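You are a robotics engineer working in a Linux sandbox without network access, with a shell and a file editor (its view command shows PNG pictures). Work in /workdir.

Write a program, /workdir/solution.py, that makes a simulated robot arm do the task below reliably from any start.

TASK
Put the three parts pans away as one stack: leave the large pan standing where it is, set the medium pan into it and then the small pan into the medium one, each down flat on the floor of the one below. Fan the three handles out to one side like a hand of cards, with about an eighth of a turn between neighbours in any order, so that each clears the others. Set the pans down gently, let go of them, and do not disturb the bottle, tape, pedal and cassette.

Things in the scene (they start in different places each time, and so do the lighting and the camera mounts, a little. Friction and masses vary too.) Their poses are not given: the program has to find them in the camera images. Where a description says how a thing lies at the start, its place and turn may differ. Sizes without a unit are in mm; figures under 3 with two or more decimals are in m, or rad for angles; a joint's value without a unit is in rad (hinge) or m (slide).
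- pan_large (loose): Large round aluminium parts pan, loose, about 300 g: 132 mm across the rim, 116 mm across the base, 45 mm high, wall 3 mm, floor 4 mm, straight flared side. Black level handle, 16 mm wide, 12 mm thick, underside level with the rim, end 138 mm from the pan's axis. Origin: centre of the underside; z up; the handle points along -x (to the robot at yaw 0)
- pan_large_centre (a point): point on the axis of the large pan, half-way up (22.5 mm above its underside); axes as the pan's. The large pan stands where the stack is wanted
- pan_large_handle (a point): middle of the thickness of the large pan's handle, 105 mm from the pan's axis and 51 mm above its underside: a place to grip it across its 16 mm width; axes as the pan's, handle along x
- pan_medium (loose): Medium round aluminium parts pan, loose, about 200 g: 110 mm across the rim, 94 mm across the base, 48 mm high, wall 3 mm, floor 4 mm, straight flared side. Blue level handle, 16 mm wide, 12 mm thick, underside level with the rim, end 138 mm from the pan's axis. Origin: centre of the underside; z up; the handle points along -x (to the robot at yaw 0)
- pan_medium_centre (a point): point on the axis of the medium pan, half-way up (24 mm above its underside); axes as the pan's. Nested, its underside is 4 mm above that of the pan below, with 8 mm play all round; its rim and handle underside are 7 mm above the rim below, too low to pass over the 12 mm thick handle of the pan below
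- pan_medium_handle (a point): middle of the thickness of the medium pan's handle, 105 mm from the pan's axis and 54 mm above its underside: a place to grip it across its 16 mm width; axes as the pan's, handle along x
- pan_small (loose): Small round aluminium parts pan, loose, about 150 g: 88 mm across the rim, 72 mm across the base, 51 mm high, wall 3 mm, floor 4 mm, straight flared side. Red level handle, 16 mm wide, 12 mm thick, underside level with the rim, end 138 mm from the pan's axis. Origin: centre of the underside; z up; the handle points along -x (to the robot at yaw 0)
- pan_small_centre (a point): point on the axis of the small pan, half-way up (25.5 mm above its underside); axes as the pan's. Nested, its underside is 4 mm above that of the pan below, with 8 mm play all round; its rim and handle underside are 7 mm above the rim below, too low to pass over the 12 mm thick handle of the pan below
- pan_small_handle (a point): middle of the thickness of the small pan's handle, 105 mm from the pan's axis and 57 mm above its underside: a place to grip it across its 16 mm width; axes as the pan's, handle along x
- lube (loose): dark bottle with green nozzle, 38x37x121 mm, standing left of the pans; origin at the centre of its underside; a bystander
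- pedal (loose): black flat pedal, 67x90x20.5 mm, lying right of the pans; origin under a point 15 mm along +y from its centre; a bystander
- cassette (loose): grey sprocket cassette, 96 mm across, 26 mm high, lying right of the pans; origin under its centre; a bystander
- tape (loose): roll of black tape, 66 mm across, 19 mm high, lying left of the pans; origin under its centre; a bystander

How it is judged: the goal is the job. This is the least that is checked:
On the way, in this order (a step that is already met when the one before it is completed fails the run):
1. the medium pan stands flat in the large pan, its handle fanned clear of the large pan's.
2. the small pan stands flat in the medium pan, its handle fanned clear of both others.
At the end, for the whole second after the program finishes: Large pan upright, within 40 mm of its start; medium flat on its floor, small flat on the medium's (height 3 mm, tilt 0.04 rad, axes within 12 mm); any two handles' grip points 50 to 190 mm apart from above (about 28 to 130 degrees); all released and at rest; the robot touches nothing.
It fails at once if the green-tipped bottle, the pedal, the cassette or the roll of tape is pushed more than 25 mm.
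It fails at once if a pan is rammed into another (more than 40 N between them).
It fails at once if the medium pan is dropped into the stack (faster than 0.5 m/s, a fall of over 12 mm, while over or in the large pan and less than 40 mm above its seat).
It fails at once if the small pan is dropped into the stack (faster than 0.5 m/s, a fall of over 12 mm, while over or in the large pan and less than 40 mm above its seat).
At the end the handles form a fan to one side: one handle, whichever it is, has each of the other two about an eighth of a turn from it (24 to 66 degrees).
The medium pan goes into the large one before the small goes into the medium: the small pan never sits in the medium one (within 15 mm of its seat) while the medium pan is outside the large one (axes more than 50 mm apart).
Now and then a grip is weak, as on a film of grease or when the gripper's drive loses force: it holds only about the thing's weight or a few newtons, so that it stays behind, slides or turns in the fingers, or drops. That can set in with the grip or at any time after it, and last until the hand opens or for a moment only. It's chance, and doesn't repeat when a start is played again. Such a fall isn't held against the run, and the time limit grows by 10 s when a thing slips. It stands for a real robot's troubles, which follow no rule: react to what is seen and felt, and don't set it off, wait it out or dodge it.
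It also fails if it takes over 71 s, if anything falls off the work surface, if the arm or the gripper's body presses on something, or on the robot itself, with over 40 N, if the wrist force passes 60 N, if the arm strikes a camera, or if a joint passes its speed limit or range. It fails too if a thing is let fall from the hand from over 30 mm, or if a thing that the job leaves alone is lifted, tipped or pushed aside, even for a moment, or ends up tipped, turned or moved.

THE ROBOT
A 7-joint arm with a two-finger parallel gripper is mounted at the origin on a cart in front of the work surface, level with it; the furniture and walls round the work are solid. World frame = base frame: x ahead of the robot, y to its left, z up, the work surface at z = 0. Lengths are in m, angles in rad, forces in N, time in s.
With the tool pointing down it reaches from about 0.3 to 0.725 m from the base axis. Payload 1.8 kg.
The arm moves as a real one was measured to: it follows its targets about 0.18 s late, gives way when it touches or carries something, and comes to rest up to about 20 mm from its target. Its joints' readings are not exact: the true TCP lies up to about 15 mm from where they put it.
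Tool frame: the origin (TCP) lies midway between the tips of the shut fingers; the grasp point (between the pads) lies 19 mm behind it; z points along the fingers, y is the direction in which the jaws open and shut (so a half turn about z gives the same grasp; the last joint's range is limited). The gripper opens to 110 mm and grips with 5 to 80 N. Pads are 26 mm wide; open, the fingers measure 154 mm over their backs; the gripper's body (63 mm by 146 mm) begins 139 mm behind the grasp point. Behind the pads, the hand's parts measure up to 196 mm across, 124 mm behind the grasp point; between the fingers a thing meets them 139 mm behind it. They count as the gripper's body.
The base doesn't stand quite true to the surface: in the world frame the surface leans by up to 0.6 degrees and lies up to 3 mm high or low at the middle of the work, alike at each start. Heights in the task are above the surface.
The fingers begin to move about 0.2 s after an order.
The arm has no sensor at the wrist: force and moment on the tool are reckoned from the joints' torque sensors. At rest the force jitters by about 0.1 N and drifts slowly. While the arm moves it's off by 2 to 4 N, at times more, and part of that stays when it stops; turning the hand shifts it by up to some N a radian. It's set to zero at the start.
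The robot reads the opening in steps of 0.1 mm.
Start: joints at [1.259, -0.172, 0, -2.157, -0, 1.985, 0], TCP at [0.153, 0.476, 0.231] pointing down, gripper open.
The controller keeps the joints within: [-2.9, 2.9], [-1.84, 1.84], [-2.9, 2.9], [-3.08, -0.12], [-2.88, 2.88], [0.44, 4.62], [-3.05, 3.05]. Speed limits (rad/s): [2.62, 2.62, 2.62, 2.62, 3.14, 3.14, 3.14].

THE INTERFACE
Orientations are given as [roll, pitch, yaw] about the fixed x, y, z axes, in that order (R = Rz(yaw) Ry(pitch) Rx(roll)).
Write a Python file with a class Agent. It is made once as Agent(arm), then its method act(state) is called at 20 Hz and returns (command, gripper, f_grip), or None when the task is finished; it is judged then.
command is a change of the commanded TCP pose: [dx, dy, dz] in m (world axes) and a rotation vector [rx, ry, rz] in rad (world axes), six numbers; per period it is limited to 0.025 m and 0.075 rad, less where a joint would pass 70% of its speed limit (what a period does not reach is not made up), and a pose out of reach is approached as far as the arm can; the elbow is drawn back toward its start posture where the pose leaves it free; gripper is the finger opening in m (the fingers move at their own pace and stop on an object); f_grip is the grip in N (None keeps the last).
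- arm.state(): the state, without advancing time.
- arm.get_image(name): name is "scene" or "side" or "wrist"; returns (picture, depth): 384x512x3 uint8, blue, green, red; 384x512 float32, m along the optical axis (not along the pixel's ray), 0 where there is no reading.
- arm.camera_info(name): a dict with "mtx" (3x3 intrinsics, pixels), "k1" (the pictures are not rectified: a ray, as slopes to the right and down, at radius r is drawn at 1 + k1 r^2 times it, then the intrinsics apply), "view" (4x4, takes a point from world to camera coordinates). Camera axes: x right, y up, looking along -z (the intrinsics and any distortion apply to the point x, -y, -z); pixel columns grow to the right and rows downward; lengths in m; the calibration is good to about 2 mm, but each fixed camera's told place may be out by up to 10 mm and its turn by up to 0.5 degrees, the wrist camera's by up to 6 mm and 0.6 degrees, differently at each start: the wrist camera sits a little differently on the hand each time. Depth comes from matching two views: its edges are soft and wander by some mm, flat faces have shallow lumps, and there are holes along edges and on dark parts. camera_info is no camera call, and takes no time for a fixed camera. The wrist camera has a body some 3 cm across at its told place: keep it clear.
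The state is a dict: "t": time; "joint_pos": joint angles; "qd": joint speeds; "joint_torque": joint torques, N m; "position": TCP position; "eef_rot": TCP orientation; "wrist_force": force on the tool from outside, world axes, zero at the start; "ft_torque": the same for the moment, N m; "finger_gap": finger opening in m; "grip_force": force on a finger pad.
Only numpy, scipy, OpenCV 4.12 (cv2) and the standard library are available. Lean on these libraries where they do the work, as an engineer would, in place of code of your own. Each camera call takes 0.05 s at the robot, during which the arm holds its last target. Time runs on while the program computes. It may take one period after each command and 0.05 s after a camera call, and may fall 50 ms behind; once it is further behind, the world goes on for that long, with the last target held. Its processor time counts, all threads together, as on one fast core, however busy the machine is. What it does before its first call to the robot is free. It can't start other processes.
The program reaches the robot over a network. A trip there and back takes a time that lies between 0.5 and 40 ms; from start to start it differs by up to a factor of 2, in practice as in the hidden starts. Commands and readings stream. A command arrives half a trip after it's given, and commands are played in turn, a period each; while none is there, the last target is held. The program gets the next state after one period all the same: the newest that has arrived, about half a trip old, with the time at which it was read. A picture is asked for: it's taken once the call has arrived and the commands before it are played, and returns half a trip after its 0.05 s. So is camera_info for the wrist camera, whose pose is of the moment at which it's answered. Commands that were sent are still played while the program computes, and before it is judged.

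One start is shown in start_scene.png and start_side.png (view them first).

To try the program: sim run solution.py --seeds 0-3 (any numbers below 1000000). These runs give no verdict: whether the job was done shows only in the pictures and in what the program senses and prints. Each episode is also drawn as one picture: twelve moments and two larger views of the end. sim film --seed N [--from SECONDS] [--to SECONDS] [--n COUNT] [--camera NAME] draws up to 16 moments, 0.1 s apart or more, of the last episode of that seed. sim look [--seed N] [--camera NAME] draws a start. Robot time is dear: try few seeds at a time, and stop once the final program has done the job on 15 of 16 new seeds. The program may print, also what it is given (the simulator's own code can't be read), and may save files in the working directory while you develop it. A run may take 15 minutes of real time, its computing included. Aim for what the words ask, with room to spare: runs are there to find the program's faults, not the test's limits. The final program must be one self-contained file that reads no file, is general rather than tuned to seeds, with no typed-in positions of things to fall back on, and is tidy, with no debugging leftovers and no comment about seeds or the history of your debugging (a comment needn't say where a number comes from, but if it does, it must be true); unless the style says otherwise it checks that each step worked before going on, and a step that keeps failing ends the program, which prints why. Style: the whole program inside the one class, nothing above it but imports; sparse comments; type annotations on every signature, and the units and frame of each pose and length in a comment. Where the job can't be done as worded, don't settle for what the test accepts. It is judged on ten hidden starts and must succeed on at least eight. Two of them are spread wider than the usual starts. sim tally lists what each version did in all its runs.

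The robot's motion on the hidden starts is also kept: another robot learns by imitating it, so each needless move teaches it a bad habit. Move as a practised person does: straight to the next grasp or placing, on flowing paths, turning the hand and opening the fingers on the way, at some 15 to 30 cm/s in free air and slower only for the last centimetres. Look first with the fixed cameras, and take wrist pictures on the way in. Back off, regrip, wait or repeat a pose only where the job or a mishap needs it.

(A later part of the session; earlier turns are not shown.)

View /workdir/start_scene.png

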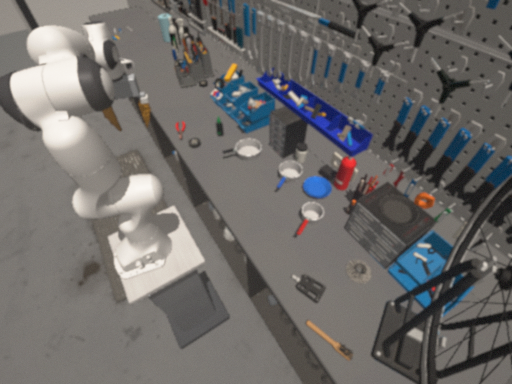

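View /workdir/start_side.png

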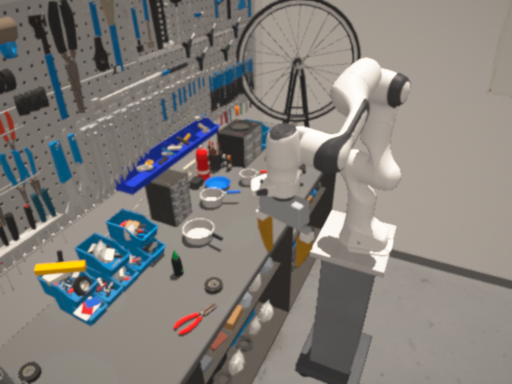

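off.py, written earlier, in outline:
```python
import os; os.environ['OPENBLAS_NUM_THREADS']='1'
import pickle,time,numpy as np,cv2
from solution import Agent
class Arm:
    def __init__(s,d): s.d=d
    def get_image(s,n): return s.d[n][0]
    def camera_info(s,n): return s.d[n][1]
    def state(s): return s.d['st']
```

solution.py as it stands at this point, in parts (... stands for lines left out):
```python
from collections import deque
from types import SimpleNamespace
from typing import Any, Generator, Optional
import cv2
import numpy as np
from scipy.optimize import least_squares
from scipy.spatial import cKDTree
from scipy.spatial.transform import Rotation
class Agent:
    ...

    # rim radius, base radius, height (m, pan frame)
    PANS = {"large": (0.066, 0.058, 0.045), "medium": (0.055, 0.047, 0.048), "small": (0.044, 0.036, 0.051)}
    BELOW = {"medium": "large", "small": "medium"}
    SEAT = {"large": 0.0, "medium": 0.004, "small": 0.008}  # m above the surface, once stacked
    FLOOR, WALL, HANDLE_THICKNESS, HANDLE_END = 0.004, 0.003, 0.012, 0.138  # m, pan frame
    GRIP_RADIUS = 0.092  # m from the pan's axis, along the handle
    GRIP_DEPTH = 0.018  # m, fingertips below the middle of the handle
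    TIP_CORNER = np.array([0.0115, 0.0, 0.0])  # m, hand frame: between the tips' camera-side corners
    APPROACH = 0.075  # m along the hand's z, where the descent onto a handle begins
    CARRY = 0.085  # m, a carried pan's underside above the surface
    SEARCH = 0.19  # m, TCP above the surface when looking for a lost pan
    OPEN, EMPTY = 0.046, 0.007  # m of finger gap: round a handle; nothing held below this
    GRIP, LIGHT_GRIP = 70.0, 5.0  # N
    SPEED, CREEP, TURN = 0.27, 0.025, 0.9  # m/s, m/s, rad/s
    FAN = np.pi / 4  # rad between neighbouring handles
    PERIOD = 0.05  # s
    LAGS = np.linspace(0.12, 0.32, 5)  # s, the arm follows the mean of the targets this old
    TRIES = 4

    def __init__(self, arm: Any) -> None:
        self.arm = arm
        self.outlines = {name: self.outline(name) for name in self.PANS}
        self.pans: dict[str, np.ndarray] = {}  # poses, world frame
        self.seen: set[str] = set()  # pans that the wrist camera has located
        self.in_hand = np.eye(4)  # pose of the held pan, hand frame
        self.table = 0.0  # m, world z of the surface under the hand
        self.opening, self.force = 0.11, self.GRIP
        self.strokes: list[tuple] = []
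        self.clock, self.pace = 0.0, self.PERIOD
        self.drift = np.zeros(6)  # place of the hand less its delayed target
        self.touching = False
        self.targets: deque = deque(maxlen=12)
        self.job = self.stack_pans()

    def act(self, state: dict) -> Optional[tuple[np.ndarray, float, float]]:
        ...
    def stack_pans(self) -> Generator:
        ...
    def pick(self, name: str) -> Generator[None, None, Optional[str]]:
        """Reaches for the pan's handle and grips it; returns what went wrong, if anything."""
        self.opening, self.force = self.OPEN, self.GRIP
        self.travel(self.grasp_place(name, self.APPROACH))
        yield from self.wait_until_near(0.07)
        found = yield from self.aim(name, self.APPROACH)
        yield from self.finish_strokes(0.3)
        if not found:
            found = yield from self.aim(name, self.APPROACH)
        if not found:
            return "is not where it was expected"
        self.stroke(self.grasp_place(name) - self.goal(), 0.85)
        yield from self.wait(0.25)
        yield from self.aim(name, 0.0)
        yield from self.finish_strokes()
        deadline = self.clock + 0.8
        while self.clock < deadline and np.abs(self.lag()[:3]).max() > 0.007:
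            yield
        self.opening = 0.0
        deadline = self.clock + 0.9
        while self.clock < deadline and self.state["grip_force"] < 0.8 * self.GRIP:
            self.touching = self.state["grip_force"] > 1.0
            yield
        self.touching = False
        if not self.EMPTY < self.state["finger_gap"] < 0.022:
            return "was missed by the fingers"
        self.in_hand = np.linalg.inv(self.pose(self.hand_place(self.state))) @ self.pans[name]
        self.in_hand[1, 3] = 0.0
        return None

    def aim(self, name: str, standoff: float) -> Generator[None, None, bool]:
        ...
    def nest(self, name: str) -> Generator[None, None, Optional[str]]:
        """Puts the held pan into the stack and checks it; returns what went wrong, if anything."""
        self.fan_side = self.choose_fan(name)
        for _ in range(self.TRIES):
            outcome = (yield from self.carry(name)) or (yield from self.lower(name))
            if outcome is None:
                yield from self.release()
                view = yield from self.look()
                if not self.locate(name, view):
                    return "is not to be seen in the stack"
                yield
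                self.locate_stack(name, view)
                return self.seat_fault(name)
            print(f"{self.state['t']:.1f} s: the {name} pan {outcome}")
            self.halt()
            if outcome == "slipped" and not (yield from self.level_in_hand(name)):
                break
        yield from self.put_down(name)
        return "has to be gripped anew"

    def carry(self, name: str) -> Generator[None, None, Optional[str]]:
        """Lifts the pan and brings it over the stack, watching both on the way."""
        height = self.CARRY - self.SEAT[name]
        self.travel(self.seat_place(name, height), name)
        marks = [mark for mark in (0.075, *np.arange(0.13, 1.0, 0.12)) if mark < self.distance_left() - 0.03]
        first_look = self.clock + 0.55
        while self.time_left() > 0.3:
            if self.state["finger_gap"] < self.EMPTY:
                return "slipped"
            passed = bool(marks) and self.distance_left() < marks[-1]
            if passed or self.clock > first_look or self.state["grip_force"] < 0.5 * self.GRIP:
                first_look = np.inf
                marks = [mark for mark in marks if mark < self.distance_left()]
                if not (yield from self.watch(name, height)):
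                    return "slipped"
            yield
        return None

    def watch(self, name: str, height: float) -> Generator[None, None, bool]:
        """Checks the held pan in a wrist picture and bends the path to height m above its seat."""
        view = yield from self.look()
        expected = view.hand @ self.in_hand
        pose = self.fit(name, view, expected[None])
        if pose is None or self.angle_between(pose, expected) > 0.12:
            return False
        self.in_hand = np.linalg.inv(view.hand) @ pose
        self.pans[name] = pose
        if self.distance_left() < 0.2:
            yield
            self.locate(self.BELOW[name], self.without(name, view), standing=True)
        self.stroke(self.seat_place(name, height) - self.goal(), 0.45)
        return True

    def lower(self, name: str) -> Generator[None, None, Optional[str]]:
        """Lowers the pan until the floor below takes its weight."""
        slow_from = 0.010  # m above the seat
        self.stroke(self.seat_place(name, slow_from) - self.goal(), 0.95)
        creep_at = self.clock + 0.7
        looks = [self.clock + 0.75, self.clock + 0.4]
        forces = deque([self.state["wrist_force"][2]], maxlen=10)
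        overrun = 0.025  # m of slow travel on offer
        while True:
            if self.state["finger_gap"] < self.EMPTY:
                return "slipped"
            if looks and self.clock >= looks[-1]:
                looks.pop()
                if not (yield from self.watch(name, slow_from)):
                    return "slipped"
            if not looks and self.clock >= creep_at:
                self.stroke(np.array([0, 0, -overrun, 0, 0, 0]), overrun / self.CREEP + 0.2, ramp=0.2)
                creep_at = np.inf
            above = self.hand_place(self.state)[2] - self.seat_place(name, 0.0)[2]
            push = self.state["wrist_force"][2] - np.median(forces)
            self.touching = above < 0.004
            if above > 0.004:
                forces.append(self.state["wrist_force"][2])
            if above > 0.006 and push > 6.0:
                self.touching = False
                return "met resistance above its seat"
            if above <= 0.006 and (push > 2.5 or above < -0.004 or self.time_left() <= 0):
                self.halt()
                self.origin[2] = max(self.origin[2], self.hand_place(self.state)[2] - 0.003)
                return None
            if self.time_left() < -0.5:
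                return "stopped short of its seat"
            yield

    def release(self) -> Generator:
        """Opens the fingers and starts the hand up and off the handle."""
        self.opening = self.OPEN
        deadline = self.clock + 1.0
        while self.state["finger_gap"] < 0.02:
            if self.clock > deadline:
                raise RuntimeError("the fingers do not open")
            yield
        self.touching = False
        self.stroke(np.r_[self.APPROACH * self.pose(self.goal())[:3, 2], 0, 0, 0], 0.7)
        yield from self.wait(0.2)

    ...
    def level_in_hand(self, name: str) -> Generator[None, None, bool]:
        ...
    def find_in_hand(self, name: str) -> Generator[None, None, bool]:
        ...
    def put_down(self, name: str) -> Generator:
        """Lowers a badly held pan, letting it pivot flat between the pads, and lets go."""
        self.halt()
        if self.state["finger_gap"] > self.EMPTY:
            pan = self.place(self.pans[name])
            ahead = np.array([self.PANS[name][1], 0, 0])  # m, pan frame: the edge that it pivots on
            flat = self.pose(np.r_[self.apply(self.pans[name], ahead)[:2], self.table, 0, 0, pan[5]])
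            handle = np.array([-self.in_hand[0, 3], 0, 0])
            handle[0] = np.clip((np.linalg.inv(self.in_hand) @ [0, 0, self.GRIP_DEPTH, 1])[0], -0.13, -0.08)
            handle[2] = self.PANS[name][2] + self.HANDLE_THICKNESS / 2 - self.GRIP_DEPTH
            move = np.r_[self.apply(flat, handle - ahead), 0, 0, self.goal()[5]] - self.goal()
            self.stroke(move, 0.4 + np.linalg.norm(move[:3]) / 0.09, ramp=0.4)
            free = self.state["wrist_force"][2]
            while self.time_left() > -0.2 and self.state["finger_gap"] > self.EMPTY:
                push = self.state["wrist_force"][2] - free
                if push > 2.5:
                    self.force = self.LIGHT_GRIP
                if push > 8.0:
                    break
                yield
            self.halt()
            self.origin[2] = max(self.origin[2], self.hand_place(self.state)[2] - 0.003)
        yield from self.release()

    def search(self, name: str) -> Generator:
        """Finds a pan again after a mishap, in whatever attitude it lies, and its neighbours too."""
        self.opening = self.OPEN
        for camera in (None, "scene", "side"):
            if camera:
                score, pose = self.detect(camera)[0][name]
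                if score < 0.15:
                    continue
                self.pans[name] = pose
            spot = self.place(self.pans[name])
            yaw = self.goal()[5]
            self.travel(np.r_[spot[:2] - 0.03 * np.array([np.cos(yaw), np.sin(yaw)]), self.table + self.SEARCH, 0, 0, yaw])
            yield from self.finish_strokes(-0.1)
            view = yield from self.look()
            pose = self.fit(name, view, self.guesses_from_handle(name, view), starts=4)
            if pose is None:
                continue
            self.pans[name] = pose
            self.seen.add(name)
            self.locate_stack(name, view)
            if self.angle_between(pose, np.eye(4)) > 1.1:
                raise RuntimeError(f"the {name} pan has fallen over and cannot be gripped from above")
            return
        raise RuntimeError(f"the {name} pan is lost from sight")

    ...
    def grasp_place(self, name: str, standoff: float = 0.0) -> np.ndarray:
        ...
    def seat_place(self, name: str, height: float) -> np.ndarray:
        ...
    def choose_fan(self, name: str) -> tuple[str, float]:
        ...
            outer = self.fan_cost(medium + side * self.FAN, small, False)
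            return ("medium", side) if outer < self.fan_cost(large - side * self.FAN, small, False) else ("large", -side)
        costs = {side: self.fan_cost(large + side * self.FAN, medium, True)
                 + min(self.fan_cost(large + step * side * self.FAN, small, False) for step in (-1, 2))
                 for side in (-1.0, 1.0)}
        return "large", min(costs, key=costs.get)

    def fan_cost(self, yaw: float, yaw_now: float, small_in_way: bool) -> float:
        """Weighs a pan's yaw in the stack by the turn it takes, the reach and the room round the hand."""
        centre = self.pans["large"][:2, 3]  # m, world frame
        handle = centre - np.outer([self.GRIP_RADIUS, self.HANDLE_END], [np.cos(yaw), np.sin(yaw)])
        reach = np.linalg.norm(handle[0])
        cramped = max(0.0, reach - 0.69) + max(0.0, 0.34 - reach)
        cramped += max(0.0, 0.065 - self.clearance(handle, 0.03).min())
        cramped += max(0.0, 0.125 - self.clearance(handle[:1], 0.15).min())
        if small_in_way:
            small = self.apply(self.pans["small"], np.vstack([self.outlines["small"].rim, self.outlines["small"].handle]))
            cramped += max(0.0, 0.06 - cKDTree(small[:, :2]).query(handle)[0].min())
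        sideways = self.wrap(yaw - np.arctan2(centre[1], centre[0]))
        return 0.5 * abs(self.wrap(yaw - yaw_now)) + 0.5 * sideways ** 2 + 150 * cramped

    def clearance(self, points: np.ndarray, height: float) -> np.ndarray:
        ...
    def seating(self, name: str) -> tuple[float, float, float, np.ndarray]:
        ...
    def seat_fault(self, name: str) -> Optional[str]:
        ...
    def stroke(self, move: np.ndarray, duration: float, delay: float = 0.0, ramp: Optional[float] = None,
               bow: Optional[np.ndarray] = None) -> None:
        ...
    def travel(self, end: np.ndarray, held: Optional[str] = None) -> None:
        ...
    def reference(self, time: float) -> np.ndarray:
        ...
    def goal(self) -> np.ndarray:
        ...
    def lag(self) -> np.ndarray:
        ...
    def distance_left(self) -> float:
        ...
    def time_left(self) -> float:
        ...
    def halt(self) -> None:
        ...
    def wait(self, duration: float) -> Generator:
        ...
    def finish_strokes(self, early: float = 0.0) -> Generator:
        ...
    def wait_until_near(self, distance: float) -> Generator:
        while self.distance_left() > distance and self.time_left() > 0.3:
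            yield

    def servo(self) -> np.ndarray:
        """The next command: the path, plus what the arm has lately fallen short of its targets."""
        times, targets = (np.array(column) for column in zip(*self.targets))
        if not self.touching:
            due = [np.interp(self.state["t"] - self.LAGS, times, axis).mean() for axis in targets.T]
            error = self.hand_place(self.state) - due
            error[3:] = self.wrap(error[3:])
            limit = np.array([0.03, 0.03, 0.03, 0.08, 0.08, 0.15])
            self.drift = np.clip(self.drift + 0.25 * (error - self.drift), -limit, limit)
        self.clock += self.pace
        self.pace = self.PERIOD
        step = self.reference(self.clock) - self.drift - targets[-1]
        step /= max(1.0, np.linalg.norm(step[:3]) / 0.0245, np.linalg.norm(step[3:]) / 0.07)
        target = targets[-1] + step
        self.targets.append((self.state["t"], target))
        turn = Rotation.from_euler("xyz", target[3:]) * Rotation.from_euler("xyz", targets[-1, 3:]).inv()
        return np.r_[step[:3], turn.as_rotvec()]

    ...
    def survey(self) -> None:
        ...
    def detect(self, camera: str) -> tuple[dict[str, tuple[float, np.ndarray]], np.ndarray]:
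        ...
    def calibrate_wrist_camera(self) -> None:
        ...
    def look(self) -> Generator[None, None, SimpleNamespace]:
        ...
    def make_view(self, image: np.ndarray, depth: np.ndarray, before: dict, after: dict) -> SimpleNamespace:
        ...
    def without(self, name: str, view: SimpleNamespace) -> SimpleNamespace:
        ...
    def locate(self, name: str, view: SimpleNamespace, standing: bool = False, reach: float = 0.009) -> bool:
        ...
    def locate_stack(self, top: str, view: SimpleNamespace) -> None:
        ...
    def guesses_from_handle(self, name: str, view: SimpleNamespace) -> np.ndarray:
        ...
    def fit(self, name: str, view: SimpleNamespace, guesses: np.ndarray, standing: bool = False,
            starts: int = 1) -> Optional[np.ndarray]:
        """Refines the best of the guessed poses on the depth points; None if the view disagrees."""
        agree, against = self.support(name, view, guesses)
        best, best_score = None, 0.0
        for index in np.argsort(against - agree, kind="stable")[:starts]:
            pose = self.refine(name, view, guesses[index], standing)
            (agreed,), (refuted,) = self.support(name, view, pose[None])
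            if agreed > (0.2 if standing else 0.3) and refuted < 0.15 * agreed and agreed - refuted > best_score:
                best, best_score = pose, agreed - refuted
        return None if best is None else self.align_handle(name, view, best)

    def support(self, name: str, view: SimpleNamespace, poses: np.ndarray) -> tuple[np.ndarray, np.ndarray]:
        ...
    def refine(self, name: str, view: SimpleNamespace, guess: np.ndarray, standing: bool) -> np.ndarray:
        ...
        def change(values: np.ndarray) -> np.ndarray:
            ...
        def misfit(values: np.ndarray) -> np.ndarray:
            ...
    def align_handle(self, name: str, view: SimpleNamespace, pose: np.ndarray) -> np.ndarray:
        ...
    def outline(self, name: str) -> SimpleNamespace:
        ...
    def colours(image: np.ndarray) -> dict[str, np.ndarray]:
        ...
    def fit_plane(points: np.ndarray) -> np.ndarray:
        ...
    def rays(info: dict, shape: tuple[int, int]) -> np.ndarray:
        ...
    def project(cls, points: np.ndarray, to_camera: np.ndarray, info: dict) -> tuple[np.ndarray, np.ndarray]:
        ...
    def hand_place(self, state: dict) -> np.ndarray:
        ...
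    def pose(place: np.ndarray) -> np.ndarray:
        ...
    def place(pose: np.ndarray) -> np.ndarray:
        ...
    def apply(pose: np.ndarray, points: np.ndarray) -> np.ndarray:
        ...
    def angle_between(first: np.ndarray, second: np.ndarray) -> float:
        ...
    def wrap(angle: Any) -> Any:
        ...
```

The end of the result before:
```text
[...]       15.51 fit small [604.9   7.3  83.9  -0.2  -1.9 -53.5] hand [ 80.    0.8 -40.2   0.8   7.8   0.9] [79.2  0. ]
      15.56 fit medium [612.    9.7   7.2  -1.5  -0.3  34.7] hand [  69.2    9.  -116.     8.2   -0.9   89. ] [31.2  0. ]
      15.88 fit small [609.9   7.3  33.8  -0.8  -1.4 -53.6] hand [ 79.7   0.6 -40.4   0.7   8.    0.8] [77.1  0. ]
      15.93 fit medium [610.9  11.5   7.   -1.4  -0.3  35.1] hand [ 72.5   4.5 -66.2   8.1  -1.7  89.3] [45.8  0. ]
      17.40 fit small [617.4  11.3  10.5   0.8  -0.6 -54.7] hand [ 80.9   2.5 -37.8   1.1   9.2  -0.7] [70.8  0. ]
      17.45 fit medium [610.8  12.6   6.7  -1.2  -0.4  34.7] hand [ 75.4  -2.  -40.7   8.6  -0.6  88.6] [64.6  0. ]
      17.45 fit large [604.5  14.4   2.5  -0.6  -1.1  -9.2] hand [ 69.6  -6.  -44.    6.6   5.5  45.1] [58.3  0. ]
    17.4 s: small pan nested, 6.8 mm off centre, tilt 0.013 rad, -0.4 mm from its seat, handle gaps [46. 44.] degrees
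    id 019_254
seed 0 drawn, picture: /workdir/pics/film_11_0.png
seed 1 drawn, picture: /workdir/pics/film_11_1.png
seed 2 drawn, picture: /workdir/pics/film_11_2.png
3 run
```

```bash
cd /workdir; cat > plot.py <<'E'
import pickle,sys,numpy as np,cv2
def plot(tag,t0=0,t1=99,out='a.png'):
    log=pickle.load(open(f'data/r_{tag}.pkl','rb'))[0]
    log=[l for l in log if t0<=l[0]['t']<=t1]
    t=np.array([l[0]['t'] for l in log]); ref=np.array([l[1] for l in log]); cmd=np.array([l[2] for l in log]); m=np.array([l[3] for l in log])
    refd=np.array([np.mean([np.interp(t-d,t,a) for d in np.linspace(.12,.32,5)],0) for a in ref.T]).T
    v=np.gradient(m[:,:3],t,axis=0)
    rows=[('z mm ref/meas/cmd',np.c_[ref[:,2],m[:,2],cmd[:,2]]*1e3),('err xyz mm',(m-refd)[:,:3]*1e3),('cmd-ref mm',(cmd-ref)[:,:3]*1e3),('err rot deg',(m-refd)[:,3:]*57.3),('speed, vz',np.c_[np.linalg.norm(v,axis=1),v[:,2]]*100),('F',np.array([l[0]['wrist_force'] for l in log])),('gap,grip',np.array([[l[0]['finger_gap']*1e3,l[0]['grip_force']] for l in log]))]
    W,H=1900,190; im=np.full((H*len(rows),W,3),255,np.uint8)
    X=lambda a:(60+(a-t[0])/(t[-1]-t[0])*(W-70)).astype(int)
    for k,(n,y) in enumerate(rows):
        lo,hi=y.min(),y.max(); Y=lambda a:(k*H+H-8-(a-lo)/(hi-lo+1e-9)*(H-16)).astype(int)
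        for s in np.arange(np.ceil(t[0]),t[-1]): cv2.line(im,(int(X(s)),k*H),(int(X(s)),k*H+H),(225,)*3); cv2.putText(im,str(int(s)),(int(X(s)),k*H+H-2),0,.4,(0,0,0))
        st=[q for q in (.5,1,2,5,10,20,50,100) if (hi-lo)/q<8][0]
        for g in np.arange(np.ceil(lo/st)*st,hi,st): cv2.line(im,(60,int(Y(g))),(W,int(Y(g))),(150 if g==0 else 225,)*3); cv2.putText(im,f'{g:g}',(5,int(Y(g))),0,.45,(0,0,0))
        for c,a in zip(((0,0,220),(0,150,0),(220,0,0)),y.T): cv2.polylines(im,[np.c_[X(t),Y(a)].astype(np.int32)],False,c,1,cv2.LINE_AA)
        cv2.putText(im,n,(70,k*H+18),0,.6,(0,0,0))
    cv2.imwrite(out,im)
def pics(tag,t0=0,t1=99,out='b.png'):
    P=[p for p in pickle.load(open(f'data/r_{tag}.pkl','rb'))[1] if t0<=p[3]['t']<=t1][:16]
    ims=[cv2.putText(p[0].copy(),f"{p[3]['t']:.2f}",(5,20),0,.7,(0,255,0),2) for p in P]
    ims+=[ims[0]*0]*(-len(ims)%4)
    cv2.imwrite(out,np.vstack([np.hstack(ims[i:i+4]) for i in range(0,len(ims),4)]))
E
python3 -c "
from plot import *
plot('305_038');plot('019_254',out='c.png');pics('352_093',7,10.2)"
```

View /workdir/a.png

View /workdir/c.png

View /workdir/b.png

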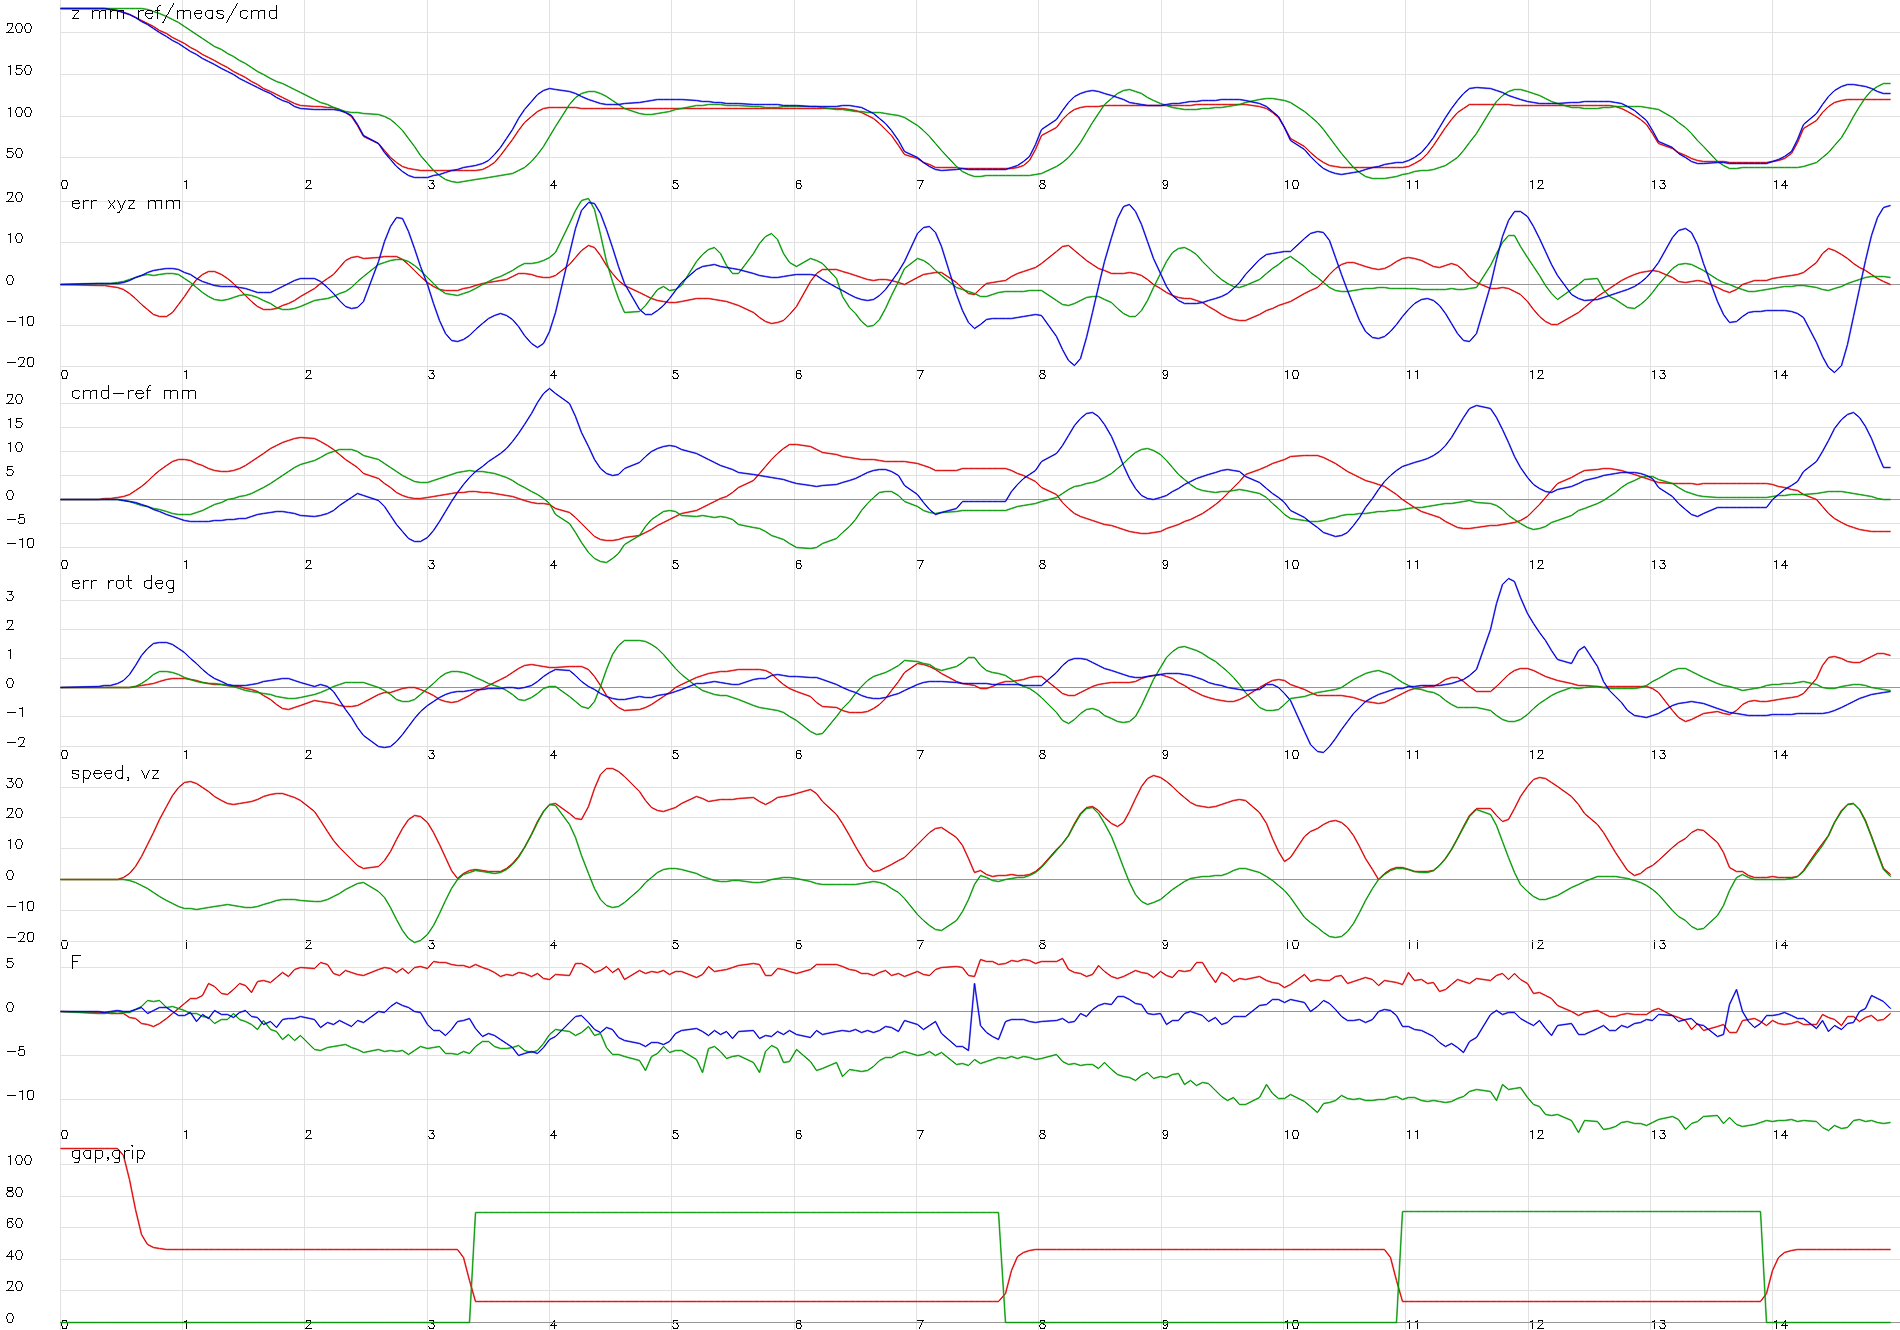

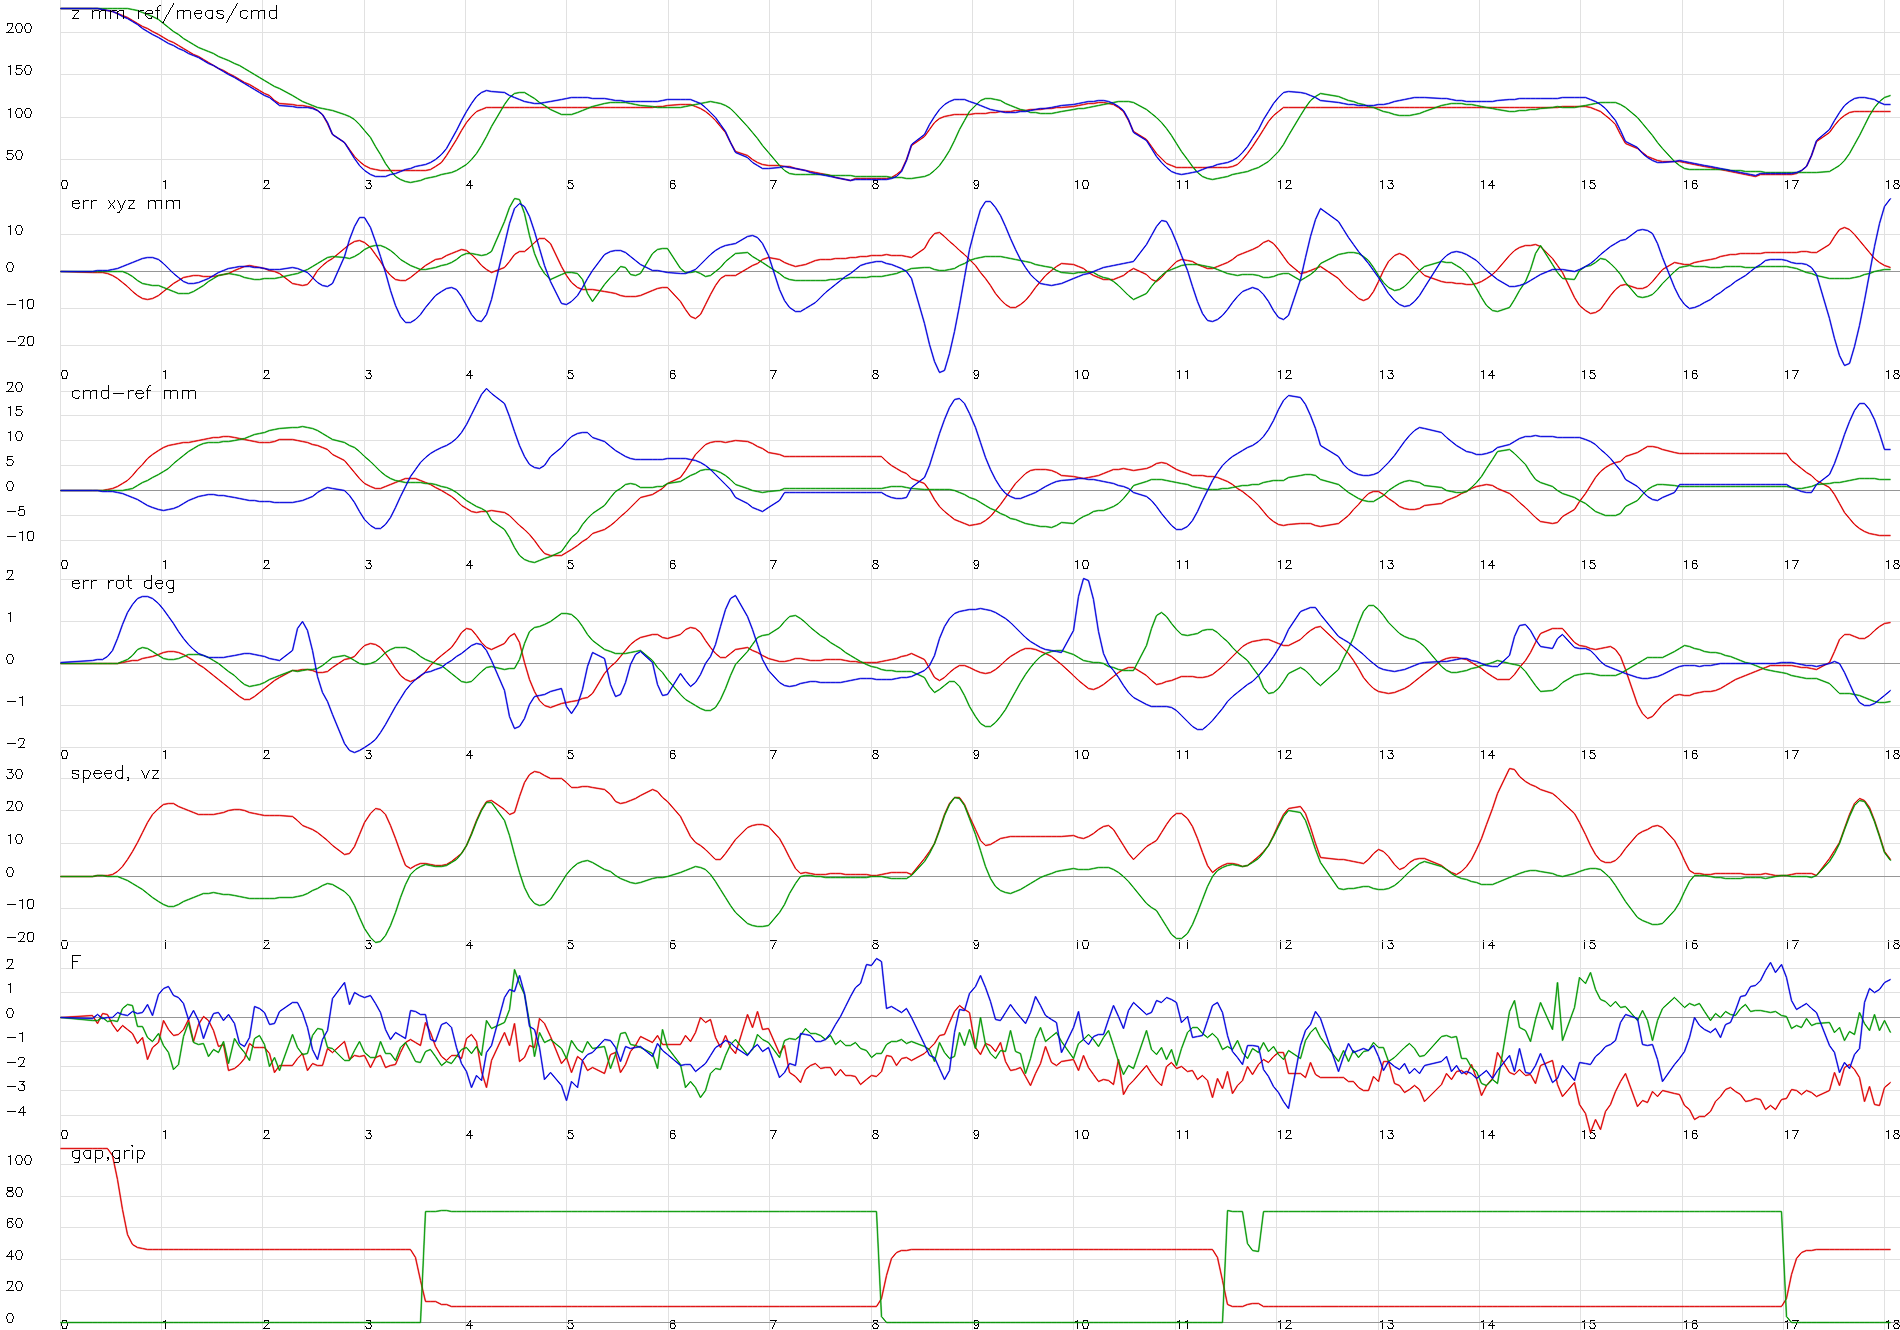

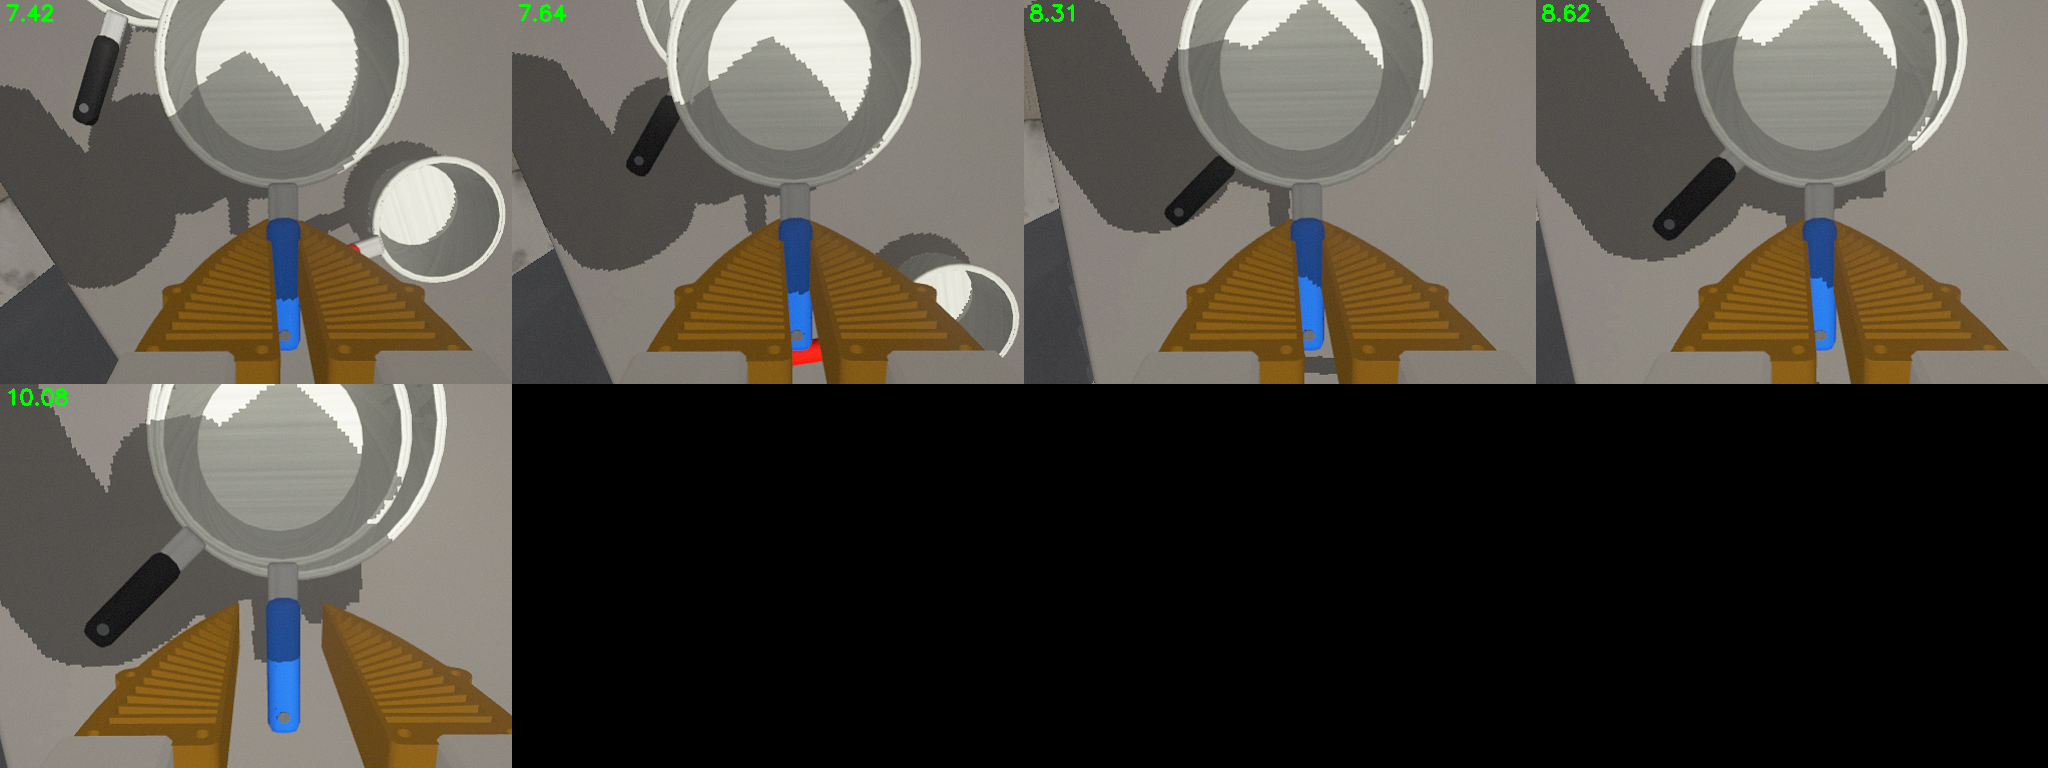

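```bash
cd /workdir; cat > ident.py <<'E'
import pickle,glob,numpy as np
from scipy.optimize import least_squares
from scipy.signal import lsim,lfilter,bilinear
np.set_printoptions(precision=3,suppress=True,linewidth=200)
D=[]
for f in glob.glob('data/r_*.pkl'):
    log=pickle.load(open(f,'rb'))[0]
    t=np.array([l[0]['t'] for l in log]);c=np.array([l[2] for l in log]);m=np.array([l[3] for l in log]);g=np.array([l[0]['grip_force']>5 for l in log])
    D.append((t,c,m,g))
for f in glob.glob('data/e_*.pkl'):
    log=pickle.load(open(f,'rb'))[0]; log=[l for l in log if l[0]['t']<20]
    t=np.array([l[0]['t'] for l in log]);c=np.array([np.r_[l[1],0,0,l[2]] for l in log]);m=np.array([np.r_[l[0]['position'],l[0]['eef_rot'][0]%(2*np.pi)-np.pi,l[0]['eef_rot'][1:]] for l in log]);g=np.array([l[0]['grip_force']>5 for l in log])
    D.append((t,c,m,g))
def cyl(a): return np.c_[np.hypot(a[:,0],a[:,1]),np.arctan2(a[:,1],a[:,0])*.5,a[:,2],a[:,5]-np.arctan2(a[:,1],a[:,0])]
dt=.01
def sim(p,t,c):
    d,w,z,b,tau=p[:5]
    T=np.arange(0,t[-1]+dt,dt); tt=np.c_[t,t+.0499].ravel(); cc=np.c_[np.r_[c[0],c[:-1]],c].ravel()
    u=np.interp(T-d,tt,cc)-c[0]
    B,A=bilinear([1],[1/w**2,2*z/w,1],1/dt); y=lfilter(B,A,u)
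    # play
    f=np.zeros_like(y); s=0; du=np.diff(y,prepend=0)
    for i in range(len(y)):
        s+= (np.sign(du[i])-s)*min(1,abs(du[i])/abs(tau)); f[i]=s
    return np.interp(t,T,y-b*f)+c[0]
for ax,n in enumerate(['r','tan','z','yaw7']):
    def res(p): return np.concatenate([sim(p,t,cyl(c)[:,ax])+p[5]*np.convolve(g,np.ones(8)/8)[:len(g)]+p[6]-cyl(m)[:,ax] for t,c,m,g in D])
    r=least_squares(res,[.05,12,.8,.003,.005,0,0],x_scale=[.01,1,.1,.001,.001,.001,.001],diff_step=1e-3)
    print(n,r.x*[1,1,1,1e3,1e3,1e3,1e3],'lag',r.x[0]+2*r.x[2]/r.x[1]+.025,'rms',r.fun.std()*1e3)
    def res(p): return np.concatenate([sim([*p[:3],0,1],t,cyl(c)[:,ax])+p[3]*np.convolve(g,np.ones(8)/8)[:len(g)]+p[4]-cyl(m)[:,ax] for t,c,m,g in D])
    r=least_squares(res,[.05,12,.8,0,0],x_scale=[.01,1,.1,.001,.001],diff_step=1e-3)
    print('   lin',r.x,'lag',r.x[0]+2*r.x[2]/r.x[1]+.025,'rms',r.fun.std()*1e3)
E
python3 ident.py
```

```text
r [ 0.087  7.814  0.631  3.134  4.074  0.357 -1.455] lag 0.2732317518146079 rms 3.043955898256793
   lin [ 0.152 13.861  0.931 -0.    -0.002] lag 0.3111702095820498 rms 3.453570453016614
tan [ 0.066  9.77   0.611  0.457  0.001  0.006 -0.47 ] lag 0.21598787348633994 rms 2.54047426746951
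   lin [ 0.062  9.681  0.632 -0.    -0.   ] lag 0.21716194538327108 rms 2.5695752413375494
z [ 0.119  9.009  0.5    2.529 14.245 -3.187 -3.291] lag 0.2546486532615477 rms 2.1730598630921367
   lin [ 0.144 10.457  0.555 -0.004 -0.002] lag 0.27542356350860075 rms 2.374344562826122
yaw7 [ 0.007  8.409  0.811 12.599 27.044 -1.998  4.848] lag 0.22454746223731464 rms 10.07454338287783
   lin [ 0.038 11.849  1.09  -0.003  0.007] lag 0.24735581862380335 rms 12.77418916916983
```

```bash
cd /workdir; cat > ed.py <<'E'
class Ed:
    def __enter__(s): s.s=open('solution.py').read(); return s
    def __exit__(s,e,*a):
        if e is None: open('solution.py','w').write(s.s)
    def rep(s,a,b):
        assert s.s.count(a)==1,(s.s.count(a),a)
        s.s=s.s.replace(a,b)
    def span(s,a,b,new):
        i=s.s.index(a); j=s.s.index(b,i); s.s=s.s[:i]+new+s.s[j:]
E
python3 - <<'E'
from ed import *
with Ed() as e:
    e.rep('''    LAGS = np.linspace(0.12, 0.32, 5)  # s, the arm follows the mean of the targets this old
''','''    # How the arm follows its targets outward, sideways, up and in the three turns:
    # delay (s), natural frequency (rad/s), damping ratio
    RESPONSE = np.array([[0.17, 10.0, 0.7], [0.115, 9.7, 0.63], [0.185, 10.0, 0.55]] + 3 * [[0.08, 11.0, 0.95]])
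    AGES = np.arange(0, 1.0, 0.025)  # s
''')
    e.rep('''        self.targets: deque = deque(maxlen=12)
''','''        self.targets: deque = deque(maxlen=24)  # (time, commanded place)
        delay, frequency, damping = self.RESPONSE.T
        phase = np.maximum(self.AGES[:, None] - delay, 0) * frequency
        impulse = np.exp(-damping * phase) * np.sin(np.sqrt(1 - damping ** 2) * phase)
        self.memory = impulse / impulse.sum(axis=0)  # weight of each past target in the arm's place
''')
    e.rep("place of the hand less its delayed target","place of the hand less where its targets should have put it")
    e.span("            due = [np.interp","        self.clock += self.pace",'''            past = np.array([np.interp(self.state["t"] - self.AGES, times, axis) for axis in targets.T]).T
            place = self.hand_place(self.state)
            axes = np.eye(6)
            axes[:2, :2] = np.array([[place[0], -place[1]], [place[1], place[0]]]) / np.hypot(*place[:2])
            past = past @ axes
            error = place @ axes - (self.memory * past).sum(axis=0)
            # The model is least exact along an axis that moves fast, so less is learnt there.
            speed = np.ptp(past[4:16], axis=0) / 0.3 / [0.08, 0.08, 0.08, 0.4, 0.4, 0.4]
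            self.drift += axes @ (0.22 / (1 + speed ** 2) * (error - self.drift @ axes))
            self.drift = np.clip(self.drift, -self.DRIFT_LIMIT, self.DRIFT_LIMIT)
''')
    e.rep("    TRIES = 4\n","    DRIFT_LIMIT = np.array([0.03, 0.03, 0.03, 0.08, 0.08, 0.15])  # m, rad\n    TRIES = 4\n")
    e.span("        yield from self.wait_until_near(0.07)","        self.opening = 0.0",'''        found = False
        for distance in (0.13, 0.08, 0.035, 0.01):
            yield from self.wait_until_near(distance)
            found = yield from self.aim(name, self.APPROACH)
            if found:
                break
        if not found:
            return "is not where it was expected"
        yield from self.finish_strokes(0.45)
        self.stroke(self.grasp_place(name) - self.goal(), 0.95)
        yield from self.wait(0.35)
        yield from self.aim(name, 0.0)
        yield from self.finish_strokes()
        while self.time_left() > -1.0 and (np.abs(self.lag()[:3]) > [0.007, 0.007, 0.004]).any():
            yield
''')
    e.rep("self.time_left() > 0.3:\n            yield\n\n    def servo","self.time_left() > -0.3:\n            yield\n\n    def servo")
    e.rep("outcome = (yield from self.carry(name)) or (yield from self.lower(name))","outcome = yield from self.carry(name)")
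    e.span("    def carry(","    def watch(",'''    def carry(self, name: str) -> Generator[None, None, Optional[str]]:
        """Lifts the pan, brings it over the stack and lowers it until the floor below takes its weight."""
        self.travel(self.seat_place(name, self.CARRY - self.SEAT[name]), name)
        self.stroke(self.seat_place(name, self.SLOW_ZONE) - self.goal(), 1.0, delay=self.time_left() - 0.4)
        # Pictures: one as the pan leaves the surface, then by the way left to the seat (m).
        first_look = self.clock + 0.55
        marks = [mark for mark in (0.03, 0.06, 0.15, 0.2, *np.arange(0.32, 1.2, 0.12)) if mark < self.distance_left() + 0.04]
        forces = deque([self.state["wrist_force"][2]], maxlen=8)
        creeping = False
        while True:
            if self.state["finger_gap"] < self.EMPTY:
                return "slipped"
            above = self.hand_place(self.state)[2] - self.seat_place(name, 0.0)[2]
            way = self.distance_left() + above
            lifted = first_look == np.inf
            if self.clock > first_look or (lifted and marks and way < marks[-1]) or self.state["grip_force"] < 0.3 * self.GRIP:
                first_look, marks = np.inf, [mark for mark in marks if mark < way - 0.01]
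                if not (yield from self.watch(name, self.SLOW_ZONE - creeping * self.CREEP_LENGTH)):
                    return "slipped"
            if not creeping and self.time_left() < 0.15:
                creeping = True
                self.stroke(np.array([0, 0, -self.CREEP_LENGTH, 0, 0, 0]), self.CREEP_LENGTH / self.CREEP + 0.2, ramp=0.2)
            push = self.state["wrist_force"][2] - np.median(forces)
            self.touching = creeping and above < 0.002
            if not self.touching and push < 2.0 or not creeping:
                forces.append(self.state["wrist_force"][2])
            if creeping and above <= 0.005 and (push > 2.5 or above < -0.003 or self.time_left() <= 0):
                return None
            if push > 7.0 and self.distance_left() < 0.03 or self.time_left() < -0.5:
                self.touching = False
                return "met resistance above its seat"
            yield

''')
    e.span("    def lower(","    def release(","")
    e.rep('''        self.opening = self.OPEN
        deadline = self.clock + 1.0''','''        self.halt()
        self.origin[2] = max(self.origin[2], self.hand_place(self.state)[2] - 0.003)
        self.opening = self.OPEN
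        deadline = self.clock + 1.0''')
    e.rep('''            self.halt()
            self.origin[2] = max(self.origin[2], self.hand_place(self.state)[2] - 0.003)
        yield from self.release()''','''        yield from self.release()''')
    e.rep("    SEARCH = 0.19","    SLOW_ZONE, CREEP_LENGTH = 0.009, 0.022  # m: slow from this high over the seat, for at most this far\n    SEARCH = 0.19")
    e.rep("GRIP_DEPTH = 0.018","GRIP_DEPTH = 0.02")
    e.rep("agreed > (0.2 if standing","agreed > (0.12 if standing")
    e.rep('''        self.pans[name] = pose
        self.seen.add(name)
        return True
''','''        if not self.seen:
            # The fixed camera's error, and the arm's, are much the same for all that it found.
            error = pose[:3, 3] - self.pans[name][:3, 3]
            self.clutter[:, :2] += error[:2]
            for other in self.pans.values():
                other[:3, 3] += error
        self.pans[name] = pose
        self.seen.add(name)
        return True
''')
    e.rep('''        if small_in_way:
''','''        blind = 0.0
        if first:
            # Carried straight ahead, a pan hides the stack from the wrist camera.
            course = centre - self.pans["medium"][:2, 3]
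            blind = max(0.0, np.cos(yaw - np.arctan2(course[1], course[0]))) ** 2
''')
    e.rep("small_in_way: bool","first: bool")
    e.rep("+ 150 * cramped","+ blind + 150 * cramped")
E
cat > off2.py <<'E'
from off import *
log,pics,mount,lens,cl=pickle.load(open('data/r_352_093.pkl','rb'))
a=mk(0)
for im,d,b,af in pics:
    if not 7<af['t']<10.2: continue
    v=a.make_view(im,d,b,af); a.pans['medium']=v.hand@a.pose(np.array([.09,.001,-.026,0,0,0])); print(a.fit('medium',v,a.pans['medium'][None]) is not None)
    a.pans['medium']=a.fit('medium',v,a.pans['medium'][None]); a.seen={'medium'}
    a.pans['large']=a.pose(np.array([.512,.352,0,0,0,.73]))
    r=a.refine
    def rf(n,v,g,s):
        p=r(n,v,g,s); print('  ',a.place(g)*S,a.place(p)*S,np.ravel(a.support(n,v,g[None]))*100,np.ravel(a.support(n,v,p[None]))*100); return p
    a.refine=rf; print(af['t'],a.locate('large',a.without('medium',v),True)); a.refine=r
E
python3 off2.py
```

```text
0 t 0.131 0.037 mount corr [ 0.9 -4.7 -1.7] 3822 [array([512., 352.,  42.]), array([ 596., -296.,  -28.]), array([590.,  94., -10.])] ('large', -1.0)
True
   [527.  352.   -4.8  -1.5  -0.1  41.8] [525.6 350.   -4.8  -1.5  -0.1  41.8] [10.4  0. ] [6.2 0. ]
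7.425 False
True
   [524.  352.   -3.6  -1.6  -0.2  41.8] [525.3 356.3  -3.7  -1.6  -0.2  41.8] [10.4  0. ] [8.3 0. ]
7.6417 False
True
   [503.  352.   -2.9  -1.6  -0.3  41.8] [503.  352.   -2.9  -1.6  -0.3  41.8] [2.1 0. ] [2.1 0. ]
8.3083 False
True
   [524.  367.   -1.3  -1.5  -0.3  41.8] [524.4 354.5  -1.1  -1.5  -0.3  41.8] [25.  0.] [16.7  0. ]
8.6167 True
True
   [518.  352.   -2.1  -1.4  -0.4  41.8] [518.5 354.7  -2.1  -1.4  -0.4  41.8] [52.1  0. ] [39.6  0. ]
10.0833 True
```

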